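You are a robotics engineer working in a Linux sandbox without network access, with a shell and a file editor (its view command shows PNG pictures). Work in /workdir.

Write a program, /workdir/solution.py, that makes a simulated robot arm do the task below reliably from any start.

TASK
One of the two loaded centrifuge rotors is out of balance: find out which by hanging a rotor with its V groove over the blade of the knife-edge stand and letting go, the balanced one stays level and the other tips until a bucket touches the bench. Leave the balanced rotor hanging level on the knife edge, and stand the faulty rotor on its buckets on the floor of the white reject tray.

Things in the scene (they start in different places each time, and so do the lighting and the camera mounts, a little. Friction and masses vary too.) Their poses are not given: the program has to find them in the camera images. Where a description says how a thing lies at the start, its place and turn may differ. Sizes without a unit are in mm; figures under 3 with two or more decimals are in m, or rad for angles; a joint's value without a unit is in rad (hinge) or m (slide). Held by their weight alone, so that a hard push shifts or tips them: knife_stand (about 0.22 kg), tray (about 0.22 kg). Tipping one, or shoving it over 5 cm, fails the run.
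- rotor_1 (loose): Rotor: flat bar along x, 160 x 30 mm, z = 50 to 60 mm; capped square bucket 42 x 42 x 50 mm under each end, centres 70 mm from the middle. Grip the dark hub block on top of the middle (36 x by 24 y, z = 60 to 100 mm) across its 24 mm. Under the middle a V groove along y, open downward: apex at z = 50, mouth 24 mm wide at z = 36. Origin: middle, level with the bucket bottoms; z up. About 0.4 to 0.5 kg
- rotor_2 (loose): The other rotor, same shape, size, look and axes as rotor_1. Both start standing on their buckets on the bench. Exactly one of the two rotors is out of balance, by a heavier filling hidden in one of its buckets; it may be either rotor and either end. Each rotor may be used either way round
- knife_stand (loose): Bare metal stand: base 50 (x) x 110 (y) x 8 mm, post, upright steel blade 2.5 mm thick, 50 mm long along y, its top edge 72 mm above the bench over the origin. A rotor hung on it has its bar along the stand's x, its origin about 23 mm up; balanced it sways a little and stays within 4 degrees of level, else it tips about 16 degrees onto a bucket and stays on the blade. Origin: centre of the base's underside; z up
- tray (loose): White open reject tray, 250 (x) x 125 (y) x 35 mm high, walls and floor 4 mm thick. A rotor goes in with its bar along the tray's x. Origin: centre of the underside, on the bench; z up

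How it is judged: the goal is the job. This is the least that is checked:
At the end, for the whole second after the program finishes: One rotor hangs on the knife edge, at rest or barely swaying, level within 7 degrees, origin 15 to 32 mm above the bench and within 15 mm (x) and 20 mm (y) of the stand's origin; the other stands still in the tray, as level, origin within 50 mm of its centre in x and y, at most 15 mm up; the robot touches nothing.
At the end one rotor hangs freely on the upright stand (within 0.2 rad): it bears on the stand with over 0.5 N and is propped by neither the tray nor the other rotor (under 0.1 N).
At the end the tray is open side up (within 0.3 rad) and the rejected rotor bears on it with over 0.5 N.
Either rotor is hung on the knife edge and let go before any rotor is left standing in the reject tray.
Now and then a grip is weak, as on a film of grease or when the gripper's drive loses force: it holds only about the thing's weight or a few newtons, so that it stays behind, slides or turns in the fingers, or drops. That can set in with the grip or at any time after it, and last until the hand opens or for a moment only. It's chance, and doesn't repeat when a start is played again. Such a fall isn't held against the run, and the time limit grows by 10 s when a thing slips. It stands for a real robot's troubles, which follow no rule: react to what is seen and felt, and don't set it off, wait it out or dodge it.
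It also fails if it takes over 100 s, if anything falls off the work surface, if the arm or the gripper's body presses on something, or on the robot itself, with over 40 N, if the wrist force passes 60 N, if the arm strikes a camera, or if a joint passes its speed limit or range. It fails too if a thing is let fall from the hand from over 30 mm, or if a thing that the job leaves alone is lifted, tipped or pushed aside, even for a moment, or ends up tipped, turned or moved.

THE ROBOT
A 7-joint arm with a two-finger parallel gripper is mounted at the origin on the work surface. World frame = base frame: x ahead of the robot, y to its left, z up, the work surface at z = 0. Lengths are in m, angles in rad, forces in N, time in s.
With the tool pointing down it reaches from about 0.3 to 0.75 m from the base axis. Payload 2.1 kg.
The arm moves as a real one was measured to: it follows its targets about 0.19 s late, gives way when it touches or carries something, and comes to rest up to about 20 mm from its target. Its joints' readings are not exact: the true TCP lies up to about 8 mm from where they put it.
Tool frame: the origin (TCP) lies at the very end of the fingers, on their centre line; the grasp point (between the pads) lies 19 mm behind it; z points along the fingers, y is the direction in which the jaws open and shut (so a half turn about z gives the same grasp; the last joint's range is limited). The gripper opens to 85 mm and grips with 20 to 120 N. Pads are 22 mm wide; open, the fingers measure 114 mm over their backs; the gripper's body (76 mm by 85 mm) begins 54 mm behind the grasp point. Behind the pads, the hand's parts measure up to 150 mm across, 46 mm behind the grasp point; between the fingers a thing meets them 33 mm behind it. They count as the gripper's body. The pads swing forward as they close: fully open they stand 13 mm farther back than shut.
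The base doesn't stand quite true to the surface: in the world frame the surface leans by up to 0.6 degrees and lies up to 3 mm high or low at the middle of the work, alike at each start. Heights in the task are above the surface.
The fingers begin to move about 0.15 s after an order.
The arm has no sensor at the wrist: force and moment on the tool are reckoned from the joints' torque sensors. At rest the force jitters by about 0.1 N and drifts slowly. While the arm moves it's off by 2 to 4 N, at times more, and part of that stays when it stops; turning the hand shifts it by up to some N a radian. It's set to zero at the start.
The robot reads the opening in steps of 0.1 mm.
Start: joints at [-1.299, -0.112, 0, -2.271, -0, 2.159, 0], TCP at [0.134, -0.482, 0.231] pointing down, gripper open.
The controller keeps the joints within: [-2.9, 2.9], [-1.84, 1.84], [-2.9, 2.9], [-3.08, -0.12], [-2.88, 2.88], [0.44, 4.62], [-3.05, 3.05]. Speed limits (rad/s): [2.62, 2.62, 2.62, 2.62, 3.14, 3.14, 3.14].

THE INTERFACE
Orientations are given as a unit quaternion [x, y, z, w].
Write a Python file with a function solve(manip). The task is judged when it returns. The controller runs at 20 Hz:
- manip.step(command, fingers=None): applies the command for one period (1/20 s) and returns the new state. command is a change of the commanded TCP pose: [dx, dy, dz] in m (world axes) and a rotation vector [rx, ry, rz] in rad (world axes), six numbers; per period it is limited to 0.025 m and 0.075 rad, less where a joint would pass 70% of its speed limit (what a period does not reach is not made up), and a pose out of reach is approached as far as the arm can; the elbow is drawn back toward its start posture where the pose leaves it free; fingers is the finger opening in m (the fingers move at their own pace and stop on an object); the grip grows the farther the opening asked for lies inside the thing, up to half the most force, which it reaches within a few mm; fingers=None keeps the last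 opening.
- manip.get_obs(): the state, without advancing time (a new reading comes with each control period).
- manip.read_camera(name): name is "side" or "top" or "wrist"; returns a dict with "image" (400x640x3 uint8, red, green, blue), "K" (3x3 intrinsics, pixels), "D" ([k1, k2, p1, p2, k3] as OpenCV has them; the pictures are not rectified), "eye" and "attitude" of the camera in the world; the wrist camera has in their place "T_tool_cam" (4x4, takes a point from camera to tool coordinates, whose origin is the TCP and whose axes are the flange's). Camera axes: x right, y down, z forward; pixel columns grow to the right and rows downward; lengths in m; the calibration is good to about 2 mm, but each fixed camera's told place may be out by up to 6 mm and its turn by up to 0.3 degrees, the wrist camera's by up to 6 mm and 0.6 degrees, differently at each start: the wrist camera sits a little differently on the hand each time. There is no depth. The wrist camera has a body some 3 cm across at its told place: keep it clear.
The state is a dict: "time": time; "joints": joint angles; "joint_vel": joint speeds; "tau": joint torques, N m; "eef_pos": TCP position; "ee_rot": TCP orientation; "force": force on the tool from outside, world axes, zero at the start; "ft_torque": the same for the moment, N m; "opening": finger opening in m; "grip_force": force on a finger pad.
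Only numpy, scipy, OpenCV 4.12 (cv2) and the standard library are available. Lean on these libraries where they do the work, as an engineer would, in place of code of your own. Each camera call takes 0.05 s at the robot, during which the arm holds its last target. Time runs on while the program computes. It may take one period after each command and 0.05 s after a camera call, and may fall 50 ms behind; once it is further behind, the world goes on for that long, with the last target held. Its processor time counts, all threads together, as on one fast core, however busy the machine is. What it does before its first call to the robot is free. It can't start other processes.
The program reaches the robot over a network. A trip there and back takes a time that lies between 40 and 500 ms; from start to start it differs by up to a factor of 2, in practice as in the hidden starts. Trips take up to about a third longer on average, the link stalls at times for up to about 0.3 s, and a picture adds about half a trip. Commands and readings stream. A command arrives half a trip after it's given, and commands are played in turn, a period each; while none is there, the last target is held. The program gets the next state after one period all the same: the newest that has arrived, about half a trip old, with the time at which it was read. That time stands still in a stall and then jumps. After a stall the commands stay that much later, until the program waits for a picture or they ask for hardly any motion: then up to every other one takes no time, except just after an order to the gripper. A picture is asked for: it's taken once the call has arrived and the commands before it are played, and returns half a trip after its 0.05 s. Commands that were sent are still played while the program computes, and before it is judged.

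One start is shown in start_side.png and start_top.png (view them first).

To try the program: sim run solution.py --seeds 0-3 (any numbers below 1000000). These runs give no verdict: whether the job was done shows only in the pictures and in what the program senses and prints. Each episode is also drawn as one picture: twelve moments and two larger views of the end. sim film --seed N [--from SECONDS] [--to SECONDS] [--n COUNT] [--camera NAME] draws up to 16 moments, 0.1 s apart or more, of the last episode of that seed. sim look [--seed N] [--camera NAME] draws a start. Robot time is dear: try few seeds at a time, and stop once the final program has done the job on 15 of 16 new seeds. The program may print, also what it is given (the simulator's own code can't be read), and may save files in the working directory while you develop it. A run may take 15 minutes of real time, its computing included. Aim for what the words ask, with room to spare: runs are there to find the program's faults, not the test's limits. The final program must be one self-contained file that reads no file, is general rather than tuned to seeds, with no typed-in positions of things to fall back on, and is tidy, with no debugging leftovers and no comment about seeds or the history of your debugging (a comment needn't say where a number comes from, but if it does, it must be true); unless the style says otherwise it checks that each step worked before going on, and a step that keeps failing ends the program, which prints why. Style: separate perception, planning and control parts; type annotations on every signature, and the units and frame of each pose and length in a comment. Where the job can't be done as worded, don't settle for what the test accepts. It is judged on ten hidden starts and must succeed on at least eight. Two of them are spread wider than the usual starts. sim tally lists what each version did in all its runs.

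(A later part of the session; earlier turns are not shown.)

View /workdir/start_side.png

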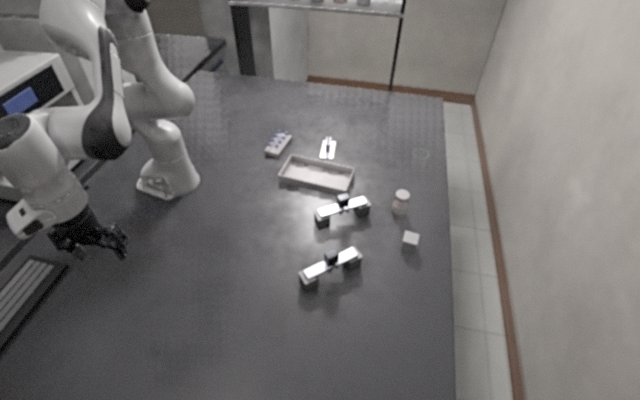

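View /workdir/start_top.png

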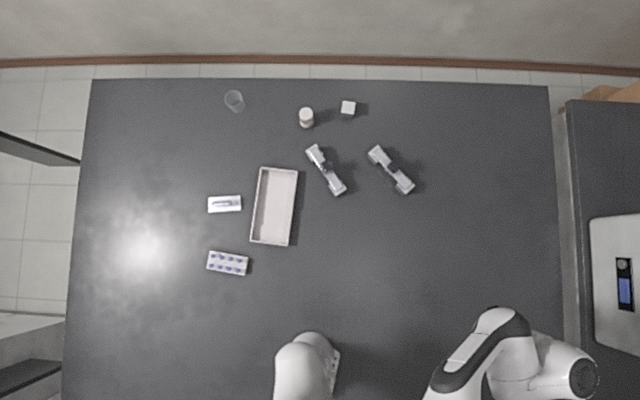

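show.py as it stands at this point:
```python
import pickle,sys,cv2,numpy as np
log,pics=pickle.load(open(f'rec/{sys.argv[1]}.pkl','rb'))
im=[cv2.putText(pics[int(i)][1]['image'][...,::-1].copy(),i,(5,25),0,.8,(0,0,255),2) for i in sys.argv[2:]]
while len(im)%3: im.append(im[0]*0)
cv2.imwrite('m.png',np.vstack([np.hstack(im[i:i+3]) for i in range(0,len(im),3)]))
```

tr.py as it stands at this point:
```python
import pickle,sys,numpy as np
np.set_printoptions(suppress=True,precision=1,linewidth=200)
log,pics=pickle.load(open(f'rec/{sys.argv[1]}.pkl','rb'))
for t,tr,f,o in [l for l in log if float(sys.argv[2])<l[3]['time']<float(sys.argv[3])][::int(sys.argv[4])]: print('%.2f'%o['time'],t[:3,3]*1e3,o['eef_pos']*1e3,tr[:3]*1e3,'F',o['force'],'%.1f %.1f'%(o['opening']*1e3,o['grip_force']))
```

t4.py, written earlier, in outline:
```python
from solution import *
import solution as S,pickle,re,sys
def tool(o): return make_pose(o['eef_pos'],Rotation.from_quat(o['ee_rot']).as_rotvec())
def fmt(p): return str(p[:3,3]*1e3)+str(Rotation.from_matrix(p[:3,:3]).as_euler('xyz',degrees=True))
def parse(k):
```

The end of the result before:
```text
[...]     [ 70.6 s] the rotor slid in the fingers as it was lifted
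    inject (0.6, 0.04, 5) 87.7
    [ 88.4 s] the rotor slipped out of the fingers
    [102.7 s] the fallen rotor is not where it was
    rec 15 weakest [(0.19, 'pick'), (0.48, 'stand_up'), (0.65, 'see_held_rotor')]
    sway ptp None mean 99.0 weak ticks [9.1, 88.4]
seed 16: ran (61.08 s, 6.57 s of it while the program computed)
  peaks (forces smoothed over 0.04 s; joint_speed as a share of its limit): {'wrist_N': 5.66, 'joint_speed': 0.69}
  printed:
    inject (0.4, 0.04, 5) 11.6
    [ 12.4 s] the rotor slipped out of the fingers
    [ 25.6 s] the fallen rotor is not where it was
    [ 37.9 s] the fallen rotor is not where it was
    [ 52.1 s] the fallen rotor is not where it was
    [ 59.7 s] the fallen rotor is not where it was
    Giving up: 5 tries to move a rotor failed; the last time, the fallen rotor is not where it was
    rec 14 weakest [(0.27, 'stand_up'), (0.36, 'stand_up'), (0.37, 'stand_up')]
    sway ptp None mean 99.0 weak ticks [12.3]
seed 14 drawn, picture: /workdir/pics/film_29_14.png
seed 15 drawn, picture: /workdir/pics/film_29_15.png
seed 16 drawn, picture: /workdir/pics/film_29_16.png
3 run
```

```bash
cd /workdir; for k in 13 14 15; do echo == $k; grep -v -e groove -e release -e settle rec/$k.txt | cut -c1-100; done; python3 show.py 13 5 6 9 10 11 12; cp m.png a.png; python3 show.py 14 5 6 7; cp m.png b.png; python3 show.py 15 3 4 5 10 11 12; python3 -c "
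import cv2,numpy as np
cv2.imwrite('m.png',np.vstack([cv2.imread(f) for f in('a.png','b.png','m.png')]))"
```

View /workdir/m.png

```text
== 13
  4.9 travel 4.6s err [3.1 1.  0.3][ 0.1 -0.3 -0.2] F [ 1.   0.5 -1.9] lag 6
  5.1   pic 2 pick [ 580.4 -125.4    1.4][ -0.1  -0.1 -50.5] sup 1.00
  7.8 grip_at 2.7s err [2.6 0.2 0.9][-0.4  0.6 -0.6] F [-0.2  0.9 -0.7] lag 6
  8.0   pic 3 pick [ 578.9 -124.6    0.5][ -0.1  -0.1 -50.4] sup 0.88
  8.9   pic 4 see_held_rotor [ 583.2 -127.3   27. ][  0.3  -2.6 -50.3] sup 0.91
  8.9 pick 8.6s err [ 2.5 -1.2  3.4][ 0.4  0.7 -0. ] F [ 0.5  1.9 -6.5] lag 6
 13.3 travel 1.4s err [ 5.3  2.9 -2.5][-0.3 -0.2 -0.2] F [-0.7  0.9 -0.2] lag 6
 17.7 travel 4.2s err [12.4 -0.7  2.6][-0.7  0.6  0.4] F [-2.   1.7 -1.3] lag 6
 18.1   pic 6 find_again [548.9  73.6  19.5][  0.2   0.3 -41.8] sup 0.89
 18.1 find_again 6.9s err [10.3 -5.   1.9][-0.2 -0.1  0.1] F [ 0.6 -0.2 -1.7] lag 6
 28.3 travel 1.0s err [-3.4  4.2  0.6][0.6 1.2 1.6] F [ 0.9  0.6 -0.5] lag 6
 31.9 travel 3.2s err [-3.  -3.9  2.4][-0.9  0.2 -0.3] F [-0.4  1.3 -1.9] lag 7
 32.2   pic 8 find_again [547.9  73.8  23.2][  0.4   0.6 -41.8] sup 0.88
 32.2 find_again 5.1s err [-0.4 -1.6  0.9][-0.5  0.3  0. ] F [ 0.3  1.2 -0.6] lag 8
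 36.0 travel 3.7s err [-4.6  9.2  4.8][ 1.5 -0.5  0.6] F [ 0.5  1.  -0.9] lag 8
 36.2   pic 9 pick [562.5  62.6   5.9][  0.4   0.7 -41.6] sup 0.87
 39.2 grip_at 3.0s err [ 3.1 -0.4  2.3][-0.5  0.6 -0. ] F [ 1.7  0.2 -0.3] lag 8
 39.4   pic 10 pick [562.5  62.6   5.9][  0.4   0.7 -41.6] sup 0.00
 43.1 lower_onto 2.7s err [ -3.    3.2 -12.5][-0.3 -0.2 -0. ] F [-1.9  0.1  0.4] lag 8
 45.2 let_go 2.0s err [ 3.4 -3.3  2.1][0.5 0.7 0. ] F [0.3 1.4 0. ] lag 8
 45.2 put_back 5.8s err [ 3.4 -3.3  2.1][0.5 0.7 0. ] F [0.3 1.4 0. ] lag 8
 46.6 travel 1.3s err [-3.5  2.2 -0.9][0.1 0.2 0. ] F [-0.8  1.3 -2. ] lag 8
 50.7 travel 3.9s err [3.3 0.2 0.9][-0.2  0.7  0.3] F [-0.7 -0.8 -2.6] lag 7
 50.8   pic 12 find_again [545.1  72.4  15.2][ -0.2   0.  -42. ] sup 0.87
 50.8 find_again 5.7s err [3.  0.7 0.7][-0.1  0.4  0.3] F [-0.5  0.1 -1.7] lag 6
 54.8 travel 3.9s err [ 1.8 -3.1  3.4][ 0.1 -0.7 -0.3] F [-1.  -0.6 -0.7] lag 6
 55.0   pic 13 pick [557.7  60.1   3.1][ -0.3   0.1 -42.3] sup 0.99
 57.6 grip_at 2.6s err [ 1.1 -1.4  3.1][-0.   0.5 -0.2] F [ 1.3  1.2 -1. ] lag 6
 57.9   pic 14 pick [557.7  60.1   3.1][ -0.3   0.1 -42.3] sup 0.00
== 14
  4.8 travel 4.4s err [-5.5 -3.2 -0. ][-0.4 -0.2  0.7] F [ 4.   3.  -0.7] lag 6
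  5.0   pic 2 pick [ 386.1 -223.6    3.4][-0.  -0.  27.1] sup 0.94
  8.4 grip_at 3.3s err [-0.6 -0.6  1.6][-0.3 -0.2  0.3] F [2.7 4.4 0.7] lag 6
  8.7   pic 3 pick [ 387.5 -223.6    2.7][-0.1 -0.  27.5] sup 0.84
 10.0   pic 4 see_held_rotor [ 390.9 -224.8   34.3][-1.1 -2.5 27.9] sup 0.82
 10.0 pick 9.5s err [ 0.4  1.7 -1.3][-1.   0.3 -0. ] F [ 3.4  4.3 -3.3] lag 7
 15.2 travel 2.1s err [-3.  -0.8  1.2][-0.  -0.3  0.1] F [2.3 2.1 0.3] lag 7
 19.0 travel 3.5s err [-3.9 -2.   1.3][-0.6 -0.1 -1.5] F [-1.9  0.3  1.4] lag 8
 19.2   pic 6 find_again [482.8 -30.9  13.9][-89.2   8.2   8.8] sup 0.83
 19.2 find_again 6.9s err [-1.6 -1.7 -0. ][-0.2  0.1 -0.7] F [-1.2 -0.9 -0.1] lag 8
 25.3 travel 6.1s err [ 1.1 -6.1  0.7][ 1.2  0.  -0. ] F [-2.3 -1.   3.4] lag 8
 25.6   pic 7 stand_up [504.5 -57.3  17.2][-88.9   1.4   6.5] sup 0.40
 27.9 travel 2.2s err [-12.    8.3   8.1][-1.8 -0.9 -1. ] F [ 1.7 -1.5  1.4] lag 8
 31.5 travel 3.3s err [ 1.4 -2.7  4.5][-1.   0.7 -0.6] F [ 1.3 -0.5  0.4] lag 8
 31.8   pic 9 find_again [483.  -31.6  24.2][-89.9  -0.4   8.4] sup 0.76
 31.8 find_again 6.1s err [ 2.  -2.   2.2][-0.7  0.7 -0.1] F [-1.2 -1.   0.7] lag 7
 37.5 travel 5.8s err [ 0.3 -3.5 -0.4][0.2 0.4 0.9] F [-0.8 -2.2  2.9] lag 7
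 37.9   pic 10 stand_up [505.2 -48.7  14.9][-83.    1.3  10.1] sup 0.37
 39.9 travel 1.9s err [-3.7  9.7 11.9][-1.9 -0.7 -0.3] F [ 0.2  0.3 -0.7] lag 7
 43.6 travel 3.2s err [-1.  -1.8  4.2][-1.1  0.6  0.7] F [-0.3  0.2 -0.6] lag 8
 43.8   pic 12 find_again [406.3 -42.5  18.2][-89.5   0.    8.3] sup 0.75
 43.8 find_again 5.9s err [ 0.4 -1.5  2. ][-0.7  0.7  0.4] F [-0.1 -0.6 -0.1] lag 7
 51.9 travel 8.1s err [-1.3  0.7  2.5][-0.3 -0.5 -0. ] F [-1.7 -0.9  3.3] lag 7
 52.1   pic 13 stand_up [380.7 -78.4  11.7][-83.8  -2.    8.1] sup 0.27
 54.5 travel 2.4s err [-9.   6.2  5.9][-0.7 -0.2 -1. ] F [-1.1 -2.2  1.3] lag 7
 54.8   pic 14 find_again [570.1 336.4  10.8][-85.4  -2.5  88.3] sup 0.81
 54.8 find_again 2.6s err [-4.8  6.   3.8][-0.5 -0.5 -1.2] F [-1.6 -1.9  0.4] lag 7
 59.5 travel 4.7s err [-0.3 -5.4  2.2][ 0.2 -1.1  0. ] F [2.8 1.8 2.8] lag 7
 59.7   pic 15 stand_up [573.3 344.6   9.2][-81.2  -5.5  86.8] sup 0.36
== 15
  5.1 travel 4.7s err [11.7 -9.5 10. ][-0.5 -0.3  0.1] F [-0.8 -0.8  3.3] lag 6
  5.5   pic 2 pick [ 627.1 -162.3    5.5][  0.   -0.1 -62.2] sup 0.89
  9.1 grip_at 3.6s err [ 5.  -6.7  5.4][0.5 0.3 0.1] F [-1.8  0.7  2.1] lag 7
  9.6   pic 3 pick [ 625.  -160.8    3.4][  0.   -0.1 -62.8] sup 0.66
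 10.7   pic 4 see_held_rotor [ 644.8 -182.9   36.1][ -0.3 -23.9 -61.2] sup 0.65
 17.1 lower_onto 1.9s err [-20.5  -3.1 -33.6][ 0.7 -0.5 -0.3] F [ 1.5  3.1 17.5] lag 7
 19.5 let_go 2.4s err [2.7 0.3 2.5][-0.1 -0.2  0.1] F [-1.3  1.4  2.8] lag 7
 19.5 put_back 8.8s err [2.7 0.3 2.5][-0.1 -0.2  0.1] F [-1.3  1.4  2.8] lag 7
 21.5 travel 2.0s err [-1.7  6.5  3.8][-0.9 -0.8  0.2] F [-0.6  0.3  1.6] lag 7
 21.7   pic 5 find_again [ 618.  -147.3    1.9][ -0.9  -1.2 -62.9] sup 1.00
 21.7 find_again 2.3s err [-0.8  4.7  3. ][-0.3 -0.2  0.2] F [-3.   1.3  1.5] lag 7
 23.6 travel 1.8s err [-0.9 -1.  -1.1][-0.3  0.1  0.2] F [-0.9 -0.4  0.9] lag 7
 24.1   pic 6 pick [ 617.9 -144.1    4. ][ -1.   -1.6 -62.8] sup 1.00
 27.4 grip_at 3.3s err [ 0.4 -0.1 -0.8][-0.1  0.2 -0. ] F [-1.7  1.5  3.4] lag 9
 27.7   pic 7 pick [ 618.1 -140.4    5.4][ -1.   -1.6 -62.6] sup 0.78
 28.8   pic 8 see_held_rotor [ 626.7 -142.    24.2][ -0.4  -1.3 -62.6] sup 0.80
 28.8 pick 7.1s err [ 5.  -6.2  8.3][0.6 0.7 0.1] F [-1.6  1.2 -3.6] lag 7
 32.9 travel 1.4s err [7.7 0.  1.2][-0.6  0.7 -2.1] F [-3.1  0.9  1.8] lag 7
 33.1   pic 9 find_again [591.2 231.6  24.1][  1.3 -17.5  86.8] sup 0.95
 33.1 find_again 2.4s err [ 5.4 -1.1  1.7][-0.3  0.2 -1.5] F [-2.7  0.5  2.5] lag 7
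 36.6 travel 3.5s err [  4.2 -11.6  -4.2][-0.6  0.8  1.2] F [-3.6 -4.2  1.2] lag 7
 37.1   pic 10 pick [597.6 247.2  33. ][  1.2 -16.1  87.1] sup 0.19
 38.9 travel 1.7s err [-4.3  5.2  3.1][0.1 0.9 0.1] F [-4.1 -3.1 -0.3] lag 7
 43.7 travel 4.5s err [4.4 0.2 3.3][-0.6  0.5  0.4] F [-0.7  0.5  1.6] lag 7
 44.0   pic 12 find_again [608.2 -23.1   9.4][ -0.4  -0.7 -38.6] sup 0.96
 44.0 find_again 6.9s err [ 3.5 -1.2  1.1][-0.1  0.1  0.9] F [-0.6  2.7  0.1] lag 7
 47.8 travel 3.8s err [ 4.  -0.7  3.2][-0.3 -0.2  0.3] F [-1.8  0.4  0.7] lag 7
 48.0   pic 13 pick [612.3 -39.5   5.3][ -0.4  -0.7 -38.4] sup 0.85
 51.2 grip_at 3.2s err [ 0.5 -1.  -0.6][0.1 0.1 0. ] F [-3.6 -1.6  4.5] lag 7
 51.5   pic 14 pick [610.5 -36.5   4.6][ -0.4  -0.7 -37.9] sup 0.94
 52.6   pic 15 see_held_rotor [614.2 -36.7  23.3][  0.1  -1.  -37.9] sup 0.94
 52.6 pick 8.6s err [ 2.4 -1.5  8.6][0.5 0.6 0. ] F [-2.9  0.9 -4.2] lag 7
 54.9 carry 2.3s err [-6.6 -3.8  2.2][0.8 0.1 0.4] F [-3.7 -0.4 -4.2] lag 7
 55.1   pic 16 see_held_rotor [691.2  49.5 142.2][  0.4  -0.4 -10.5] sup 0.86
 55.1   pic 16 sight [685.3  33.2   5. ][ -0.    0.  -10.2] sup 1.00
 57.4   pic 17 see_held_rotor [691.   29.5  49.2][ -0.4  -1.4 -10. ] sup 0.89
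 57.4   pic 17 sight [684.5  38.    3.1][ -0.   -0.  -10.1] sup 1.00
 58.3   pic 18 see_held_rotor [686.3  36.7  46.8][-0.1 -1.2 -9.8] sup 0.88
 58.3   pic 18 sight [683.5  38.    4.2][ -0.  -0. -10.] sup 0.97
 61.0 lower_onto 2.4s err [ -1.8   0.8 -11.8][0.  0.3 0.1] F [-4.  -0.7  2.1] lag 7
 61.3   pic 19 see_held_rotor [682.8  37.2  29.4][  0.   -1.5 -10.2] sup 0.87
 61.3   pic 19 sight [683.   38.9   4.3][ -0.    0.  -10.1] sup 1.00
 63.7 let_go 2.4s err [-1.8  0.4  3.3][-0.1 -0.2  0. ] F [-3.8  1.   0.8] lag 7
 64.0   pic 20 observe_hung [683.9  33.6  28.5][ -0.   -2.  -10.5] sup 0.98
 66.4 travel 2.5s err [-4.8 -3.8 -1. ][ 0.9 -0.1 -0.4] F [-2.1 -0.3  1.8] lag 7
 66.7   pic 21 pick [ 484.9 -244.3    3.9][ -0.   -0.1 -56. ] sup 0.99
 69.1 grip_at 2.4s err [ 0.9 -1.1 -0.5][-0.1  0.2  0.2] F [-4.4  0.2  7.1] lag 7
 69.4   pic 22 pick [ 484.1 -241.9    3.5][ -0.   -0.1 -55.6] sup 0.81
 70.6   pic 23 see_held_rotor [ 483.7 -237.3   20.1][  0.5   4.5 -56.2] sup 0.78
 74.8 lower_onto 2.7s err [ -0.7   0.9 -17.1][-0.   0.1 -0. ] F [-1.4  1.7  1.1] lag 7
 77.2 let_go 2.4s err [0.7 0.3 5.5][-0.3 -0.1 -0. ] F [-0.9  1.   1.8] lag 7
 77.2 put_back 6.6s err [0.7 0.3 5.5][-0.3 -0.1 -0. ] F [-0.9  1.   1.8] lag 7
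 79.3 travel 2.2s err [ 1.7 -2.9  2.6][-0.   0.1 -0.3] F [-3.3  0.6  0.6] lag 7
 79.6   pic 24 find_again [ 478.3 -251.5    3.7][ -2.1  -0.4 -57. ] sup 1.00
 79.6 find_again 2.5s err [ 2.8 -2.   1.3][ 0.1 -0.  -0.1] F [-1.4  0.7 -0.5] lag 7
 81.5 travel 1.9s err [ 3.5 -1.8  0.5][-0.  -0.9 -0.3] F [-3.   1.1  2.8] lag 7
 81.8   pic 25 pick [ 480.  -249.6    3.4][ -2.2  -1.5 -56.7] sup 1.00
 84.7 grip_at 2.9s err [ 2.1 -0.6 -0.3][-0.1  0.2  0.3] F [-1.   1.  -1.5] lag 7
 85.0   pic 26 pick [ 480.  -247.2    5. ][ -2.2  -1.5 -56.5] sup 0.81
 86.1   pic 27 see_held_rotor [ 485.4 -250.5   22.9][ -2.1  -1.5 -56.5] sup 0.87
 86.1 pick 6.5s err [ 5.2 -2.9  9.4][0.1 0.4 0.1] F [-2.2 -0.8 -3.9] lag 7
 91.2 travel 2.0s err [-3.3  1.9  3.1][-0.5 -1.3  0.2] F [-2.8 -0.3  1.7] lag 7
 94.7 travel 3.2s err [-7.7  7.2  5.3][-2.1 -0.7 -0.6] F [0.5 0.7 1.6] lag 7
 95.2   pic 29 find_again [397.7  88.9  26.1][-82.2  -0.  -24.2] sup 0.94
 95.2 find_again 6.8s err [0.3 1.9 4.4][-1.6 -0.6  0.2] F [-0.8  0.2  1.8] lag 7
102.4 travel 7.2s err [ 7.5  6.4 -6. ][-0.4  0.3  0.1] F [-5.2 -1.7  2.7] lag 7
102.7   pic 30 stand_up [412.4  79.8  22.6][-81.8  -0.2 -24.3] sup 0.48
104.8 travel 2.0s err [-11.1  -6.   -2.5][ 0.6 -0.6  0.2] F [-4.7 -2.4  1.5] lag 7
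109.5 travel 4.4s err [-0.  -1.   0.9][-0.1 -0.   0.3] F [-0.9 -1.   0.9] lag 7
109.8   pic 32 find_again [397.7  89.   25.9][-82.3  -0.  -24.3] sup 0.92
109.8 find_again 7.1s err [ 1.5 -0.6 -1.3][0.3 0.2 0.9] F [-1.2 -0.2  1. ] lag 7
117.0 travel 7.2s err [ 5.9  7.7 -1.4][-0.8  0.1 -0.1] F [-4.7 -2.6  0.6] lag 7
117.4   pic 33 stand_up [416.2  84.1  24.1][-72.4  -1.4 -23.6] sup 0.77
```

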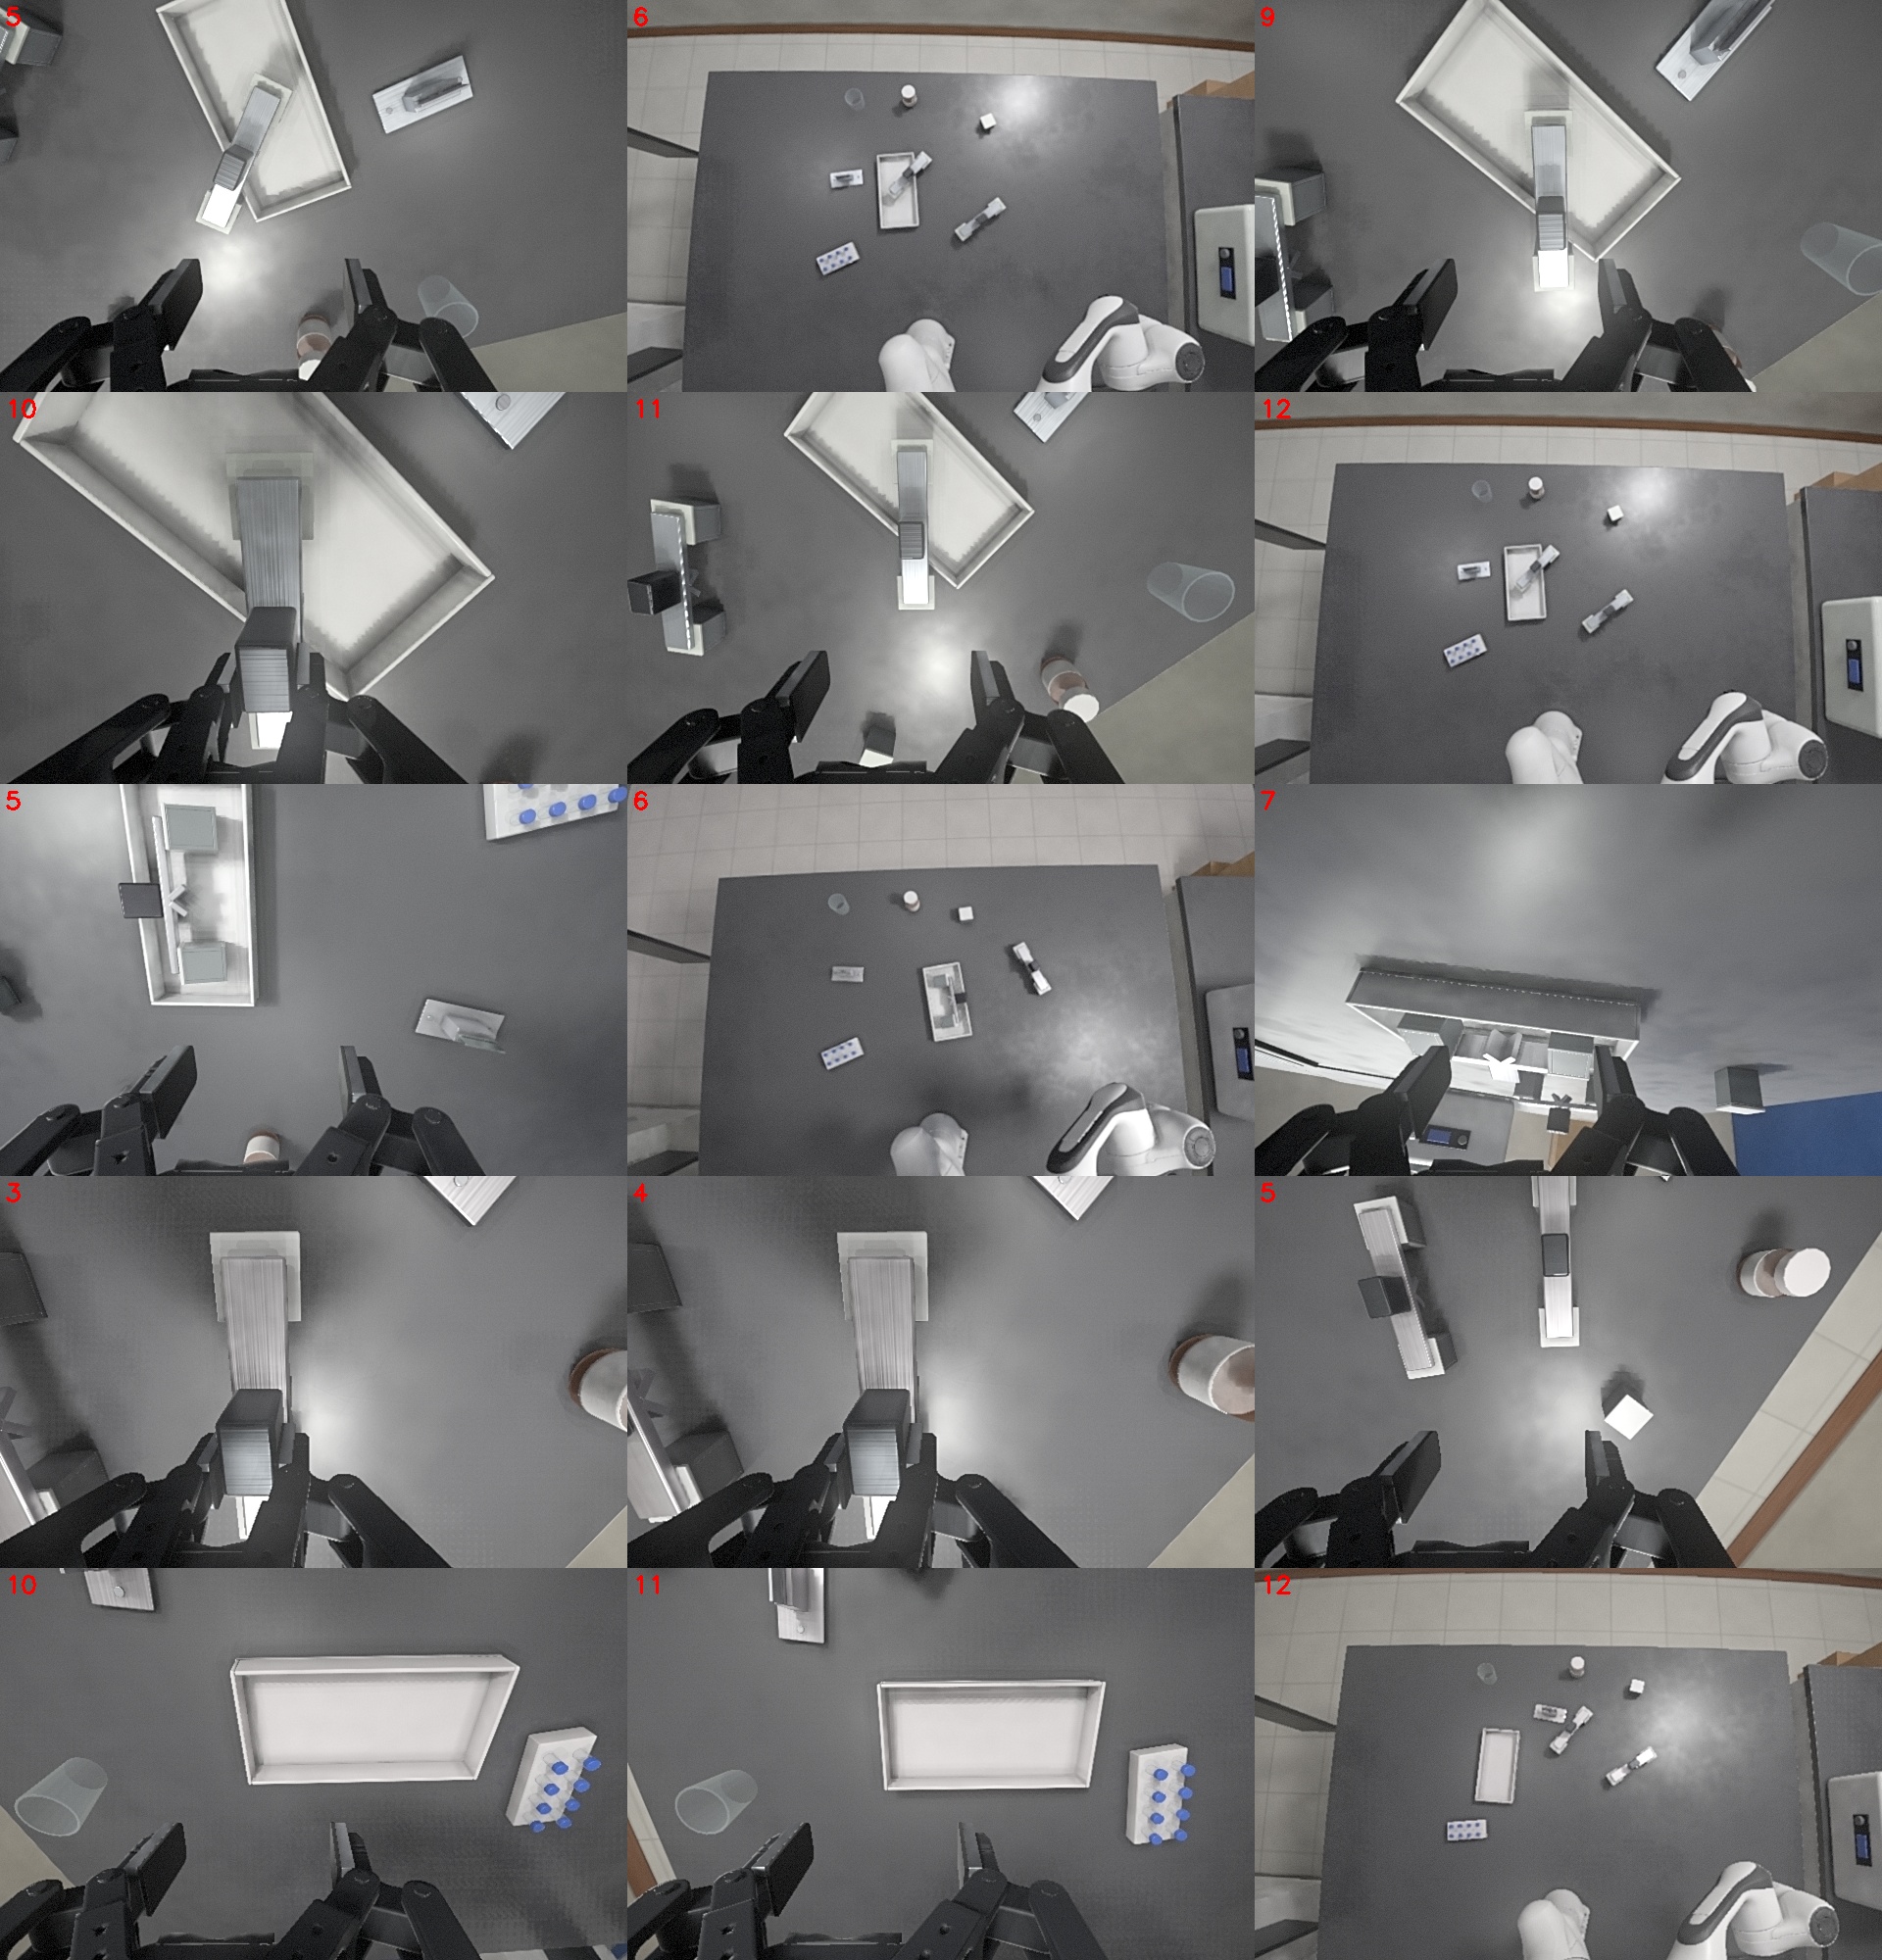

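```bash
cd /workdir; python3 tr.py 15 4 9.2 4; python3 - <<'E'
from t4 import *
log,pics=pickle.load(open('rec/13.pkl','rb'))
for t,tr,f,o in [l for l in log if 18<l[3]['time']<27.5][::6]: print('%.1f'%o['time'],fmt(t),fmt(tool(o)),tr*1e3,o['joints'])
E
```

```text
4.04 [ 627.3 -148.7  170.3] [ 495.2 -228.2  191.8] [ 4.7  0.5 -2.2] F [-2.6 -0.3  1. ] 70.1 0.0
4.24 [ 629.4 -147.3  169. ] [ 570.5 -175.4  183.4] [10.7  0.6 -5.8] F [-2.2  2.2  1. ] 70.1 0.0
4.44 [ 629.4 -147.3  169. ] [ 619.4 -142.2  171.2] [14.6  0.6 -8.2] F [-0.9  1.2  2.2] 70.1 0.0
4.62 [ 629.4 -147.3  169. ] [ 636.3 -141.7  161.7] [14.3 -2.4 -7. ] F [-0.7 -0.3  2.2] 70.1 0.0
4.85 [ 629.4 -147.3  169. ] [ 641.5 -150.1  157.8] [10.4 -3.4 -3. ] F [0.  1.1 0.9] 70.1 0.0
5.05 [ 629.4 -147.3  169. ] [ 643.3 -152.9  158.8] [ 4.8 -1.7  1.8] F [-0.6 -0.3  1.9] 70.1 0.0
5.62 [ 629.4 -147.7  168.2] [ 642.8 -152.6  163.9] [-0.6  0.6  5.2] F [-0.8  1.1  0.9] 70.1 0.0
5.81 [ 628.8 -151.5  159.1] [ 642.9 -152.4  166. ] [-5.6  2.5  6.7] F [-3.9 -0.6 -0. ] 70.1 0.0
6.02 [ 627.4 -159.8  140. ] [ 638.  -152.   165.5] [-10.2   4.1   7.2] F [-1.   1.6  1.2] 70.1 0.0
6.22 [ 627.1 -162.2  117.6] [ 628.9 -155.2  156. ] [-12.1   4.3   7.2] F [-0.2  1.9  3.2] 70.1 0.0
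6.40 [ 627.1 -162.2   94.9] [ 621.8 -161.6  139.2] [-11.6   4.3   7.2] F [-0.6  1.2  0.9] 70.1 0.0
6.57 [ 627.1 -162.3   78.6] [ 617.3 -163.   122.9] [-8.8  4.5  7.2] F [-1.   1.   1.7] 70.1 0.0
6.57 [ 627.1 -162.3   74.5] [ 617.3 -163.   122.9] [-7.9  4.6  7.2] F [-1.   1.   1.7] 70.1 0.0
7.02 [ 627.1 -162.3   74.5] [ 616.2 -160.3   89.6] [-4.9  4.   7.2] F [-1.  -0.2  2.3] 70.1 0.0
7.22 [ 627.1 -162.3   74.5] [ 618.4 -160.8   87.1] [-1.1  3.4  3.9] F [-2.2 -0.9  2. ] 70.1 0.0
7.42 [ 627.1 -162.3   74.5] [ 618.8 -160.4   82.5] [2.  2.8 0.1] F [-2.1  0.2  1.2] 70.1 0.0
7.62 [ 627.1 -162.3   74.5] [ 619.6 -160.3   81.4] [ 5.   2.1 -2.8] F [-1.6  1.2  2.8] 70.1 0.0
7.82 [ 627.1 -162.3   74.5] [ 620.3 -160.2   78.8] [ 7.7  1.4 -5.1] F [-1.3  0.7  2.6] 70.1 0.0
8.02 [ 627.1 -162.3   74.5] [ 622.1 -160.5   74.8] [10.1  0.6 -6.1] F [-2.9  0.3  1.1] 70.1 0.0
8.18 [ 627.1 -162.3   74.5] [ 624.6 -161.1   72.2] [11.5  0.1 -5.9] F [-1.   0.1  3.1] 70.1 0.0
8.41 [ 627.1 -162.3   74.5] [ 628.3 -162.1   69.6] [11.8 -0.1 -5.7] F [-2.4 -0.1  1.5] 70.1 0.0
8.62 [ 627.1 -162.3   74.5] [ 631.5 -163.    68.4] [11.8 -0.1 -5.7] F [-1.7  1.   1.7] 70.1 0.0
8.68 [ 627.1 -162.3   74.5] [ 632.3 -163.2   68.3] [11.8 -0.1 -5.7] F [-2.5  1.   1.2] 70.1 0.0
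9.02 [ 627.1 -162.3   74.5] [ 634.4 -163.9   68.5] [11.8 -0.1 -5.7] F [-0.7  1.4  3. ] 30.5 1.5
19.1 [ 134.2 -481.5  228.8][180.    0.3 -74.4] [ 141.  -488.9  226.7][179.9   0.6 -74.5] [ 8.  -0.9  2.1 28.5 -9.8 10.6] [-0.9 -0.1 -0.3 -2.2 -0.   2.2  0. ]
19.4 [ 150.6 -459.6  227.3][-180.     0.3  -73.1] [ 140.6 -488.3  226.7][179.9   0.7 -74.4] [  3.6   3.9   3.5  24.8 -11.9  10.8] [-0.9 -0.1 -0.3 -2.2 -0.   2.1  0. ]
19.7 [ 221.3 -365.3  220.4][-180.     0.3  -67.6] [ 160.6 -465.1  224.6][-179.9    1.4  -71.7] [  2.2   6.3   4.5  18.2 -15.   10.8] [-1.  -0.1 -0.3 -2.3 -0.   2.1  0. ]
20.0 [ 301.6 -258.   212.6][-179.9    0.3  -61.3] [ 238.5 -365.9  222.1][-179.5    2.3  -65.5] [  2.2   6.3   4.6  -0.2 -17.4  10.7] [-0.9 -0.3 -0.1 -2.4 -0.   2.1  0.2]
20.3 [ 382.  -150.7  204.8][-179.9    0.3  -55. ] [ 313.6 -254.5  219.4][-179.9    1.2  -59.4] [  2.2   6.3   4.  -18.4 -22.4   9. ] [-0.8 -0.4  0.1 -2.6  0.   2.2  0.3]
20.6 [462.3 -43.4 197. ][-179.8    0.3  -48.7] [ 371.7 -160.6  213.8][179.4  -0.6 -54.3] [  2.2   6.3   2.9 -16.5 -23.2   9. ] [-0.6 -0.4  0.2 -2.6  0.1  2.2  0.5]
20.9 [533.   50.9 190.1][-179.8    0.3  -43.1] [ 406.  -111.1  210.1][179.7  -1.8 -51.2] [  5.3   8.9  -1.9  -1.5 -20.    9. ] [-0.6 -0.4  0.3 -2.6  0.1  2.2  0.6]
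21.2 [549.4  72.8 188.5][-179.8    0.3  -41.8] [481.7   7.3 204.4][-179.9   -2.2  -44.8] [15.1 14.3 -8.7 21.1 -4.6  9. ] [-0.4 -0.2  0.4 -2.4  0.1  2.3  0.8]
21.5 [549.4  72.8 188.5][-179.8    0.3  -41.8] [543.3  81.2 189.6][-178.6   -0.7  -40.8] [ 23.9  15.7 -14.5  35.   15.2   7.3] [-0.3  0.1  0.5 -2.2 -0.   2.3  0.9]
21.8 [549.4  72.8 188.5][-179.8    0.3  -41.8] [566.7  88.1 174.3][-177.8    1.1  -41. ] [ 20.1   6.9 -10.3  21.9  28.3  -6. ] [-0.3  0.2  0.4 -2.1 -0.   2.3  0.9]
22.1 [549.4  72.8 188.5][-179.8    0.3  -41.8] [573.3  85.  171.8][-178.4    1.9  -41.4] [ 10.3  -2.2  -0.6  -2.4  31.8 -12.5] [-0.2  0.2  0.4 -2.1 -0.   2.2  0.9]
22.4 [549.4  72.8 188.5][-179.8    0.3  -41.8] [571.3  77.4 173.9][-179.5    2.1  -42. ] [  0.6  -8.    9.1 -22.6  24.6 -13.9] [-0.2  0.2  0.3 -2.  -0.   2.2  0.9]
22.7 [562.   74.2 181.1][-179.8    1.4  -42. ] [567.5  71.3 185.6][179.7   1.5 -42.3] [ 0.4  0.7 -1.4  1.9 -0.2  0.4] [-0.2  0.2  0.3 -2.  -0.   2.2  0.9]
23.0 [549.4  72.8 188.5][-179.8    0.3  -41.8] [560.8  68.2 196. ][179.4   0.5 -42.2] [ 1.4  3.9 -9.  11.6  0.4  1.4] [-0.1  0.1  0.3 -2.1 -0.   2.2  0.9]
23.3 [549.4  72.8 188.5][-179.8    0.3  -41.8] [543.9  67.2 201.5][178.7  -0.1 -41.8] [  1.6   7.2 -15.6  21.8  -0.8   1.4] [-0.1  0.1  0.2 -2.1 -0.   2.2  0.9]
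23.6 [549.4  72.8 188.5][-179.8    0.3  -41.8] [532.   67.2 201.2][178.2  -0.2 -41.5] [  9.1  10.8 -24.8  41.2  -9.   -0.8] [-0.1  0.   0.2 -2.2 -0.   2.2  0.9]
23.9 [549.4  72.8 188.5][-179.8    0.3  -41.8] [531.7  67.4 195.8][178.6  -0.5 -41.5] [ 18.8  14.5 -30.   63.  -18.5  -4.7] [-0.1  0.   0.2 -2.2 -0.   2.2  0.9]
24.2 [549.4  72.8 188.5][-179.8    0.3  -41.8] [537.7  70.3 188.4][179.8  -0.5 -42.2] [ 28.2  17.3 -30.   79.8 -20.1  -5.8] [-0.   0.1  0.2 -2.2 -0.   2.2  0.9]
24.5 [539.6  70.1 189.3][180.   -0.4 -42.3] [542.6  73.2 182.5][-179.3    0.   -43. ] [-0.7 -0.5  1.1 -3.   0.9  2.4] [-0.   0.1  0.2 -2.2 -0.   2.3  0.9]
24.8 [554.4  56.6 230.8][180.   -0.1 -42.3] [549.9  74.9 183.4][-178.7    0.2  -43.1] [ -5.   -2.6   3.6 -15.6   4.7  11.5] [-0.   0.1  0.1 -2.2  0.   2.3  0.9]
25.1 [560.9  50.7 249. ][180.    0.  -42.3] [559.5  71.1 194.4][-178.2   -0.4  -42.8] [ -6.8  -5.5   6.7 -29.2  13.3  19.9] [-0.   0.1  0.1 -2.1  0.   2.3  0.9]
25.4 [560.9  50.7 249. ][180.    0.  -42.3] [572.9  57.3 231.5][-178.6   -0.4  -42.6] [-10.6  -9.5  15.3 -39.9  27.3  24.5] [-0.   0.1  0.1 -2.   0.   2.1  0.8]
25.7 [560.9  50.7 249. ][180.    0.  -42.3] [575.1  52.2 251. ][-179.1   -0.   -42.3] [-17.1 -10.4  15.5 -45.3  35.1  25.1] [-0.   0.1  0.1 -2.   0.   2.1  0.8]
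26.0 [573.1  51.5 253.7][-179.6    0.4  -42.2] [572.8  51.4 253.8][-179.6    0.4  -42.2] [0. 0. 0. 0. 0. 0.] [ 0.   0.1  0.1 -2.   0.   2.1  0.8]
26.3 [561.1  50.7 249.1][-180.     0.   -42.3] [568.8  51.2 255.3][179.8   0.6 -42. ] [ 1.4  0.1 -0.3  1.4 -4.4 -0.9] [ 0.   0.1  0.1 -2.  -0.   2.   0.8]
26.6 [560.9  50.7 249. ][180.    0.  -42.3] [562.1  50.5 253.3][179.2   0.7 -41.7] [  1.5   0.1  -1.4   1.9 -12.6  -4.4] [ 0.   0.1  0.1 -2.  -0.   2.   0.8]
26.9 [560.9  50.7 249. ][180.    0.  -42.3] [551.1  49.7 250.8][178.6   0.9 -41.5] [  4.4   0.5  -2.7   5.1 -28.  -12. ] [ 0.   0.   0.1 -2.  -0.   2.   0.8]
27.2 [548.6  48.9 250.9][178.6   0.9 -41.6] [548.7  48.8 250.7][178.6   0.8 -41.6] [0. 0. 0. 0. 0. 0.] [ 0.   0.   0.1 -2.  -0.   2.   0.8]
```

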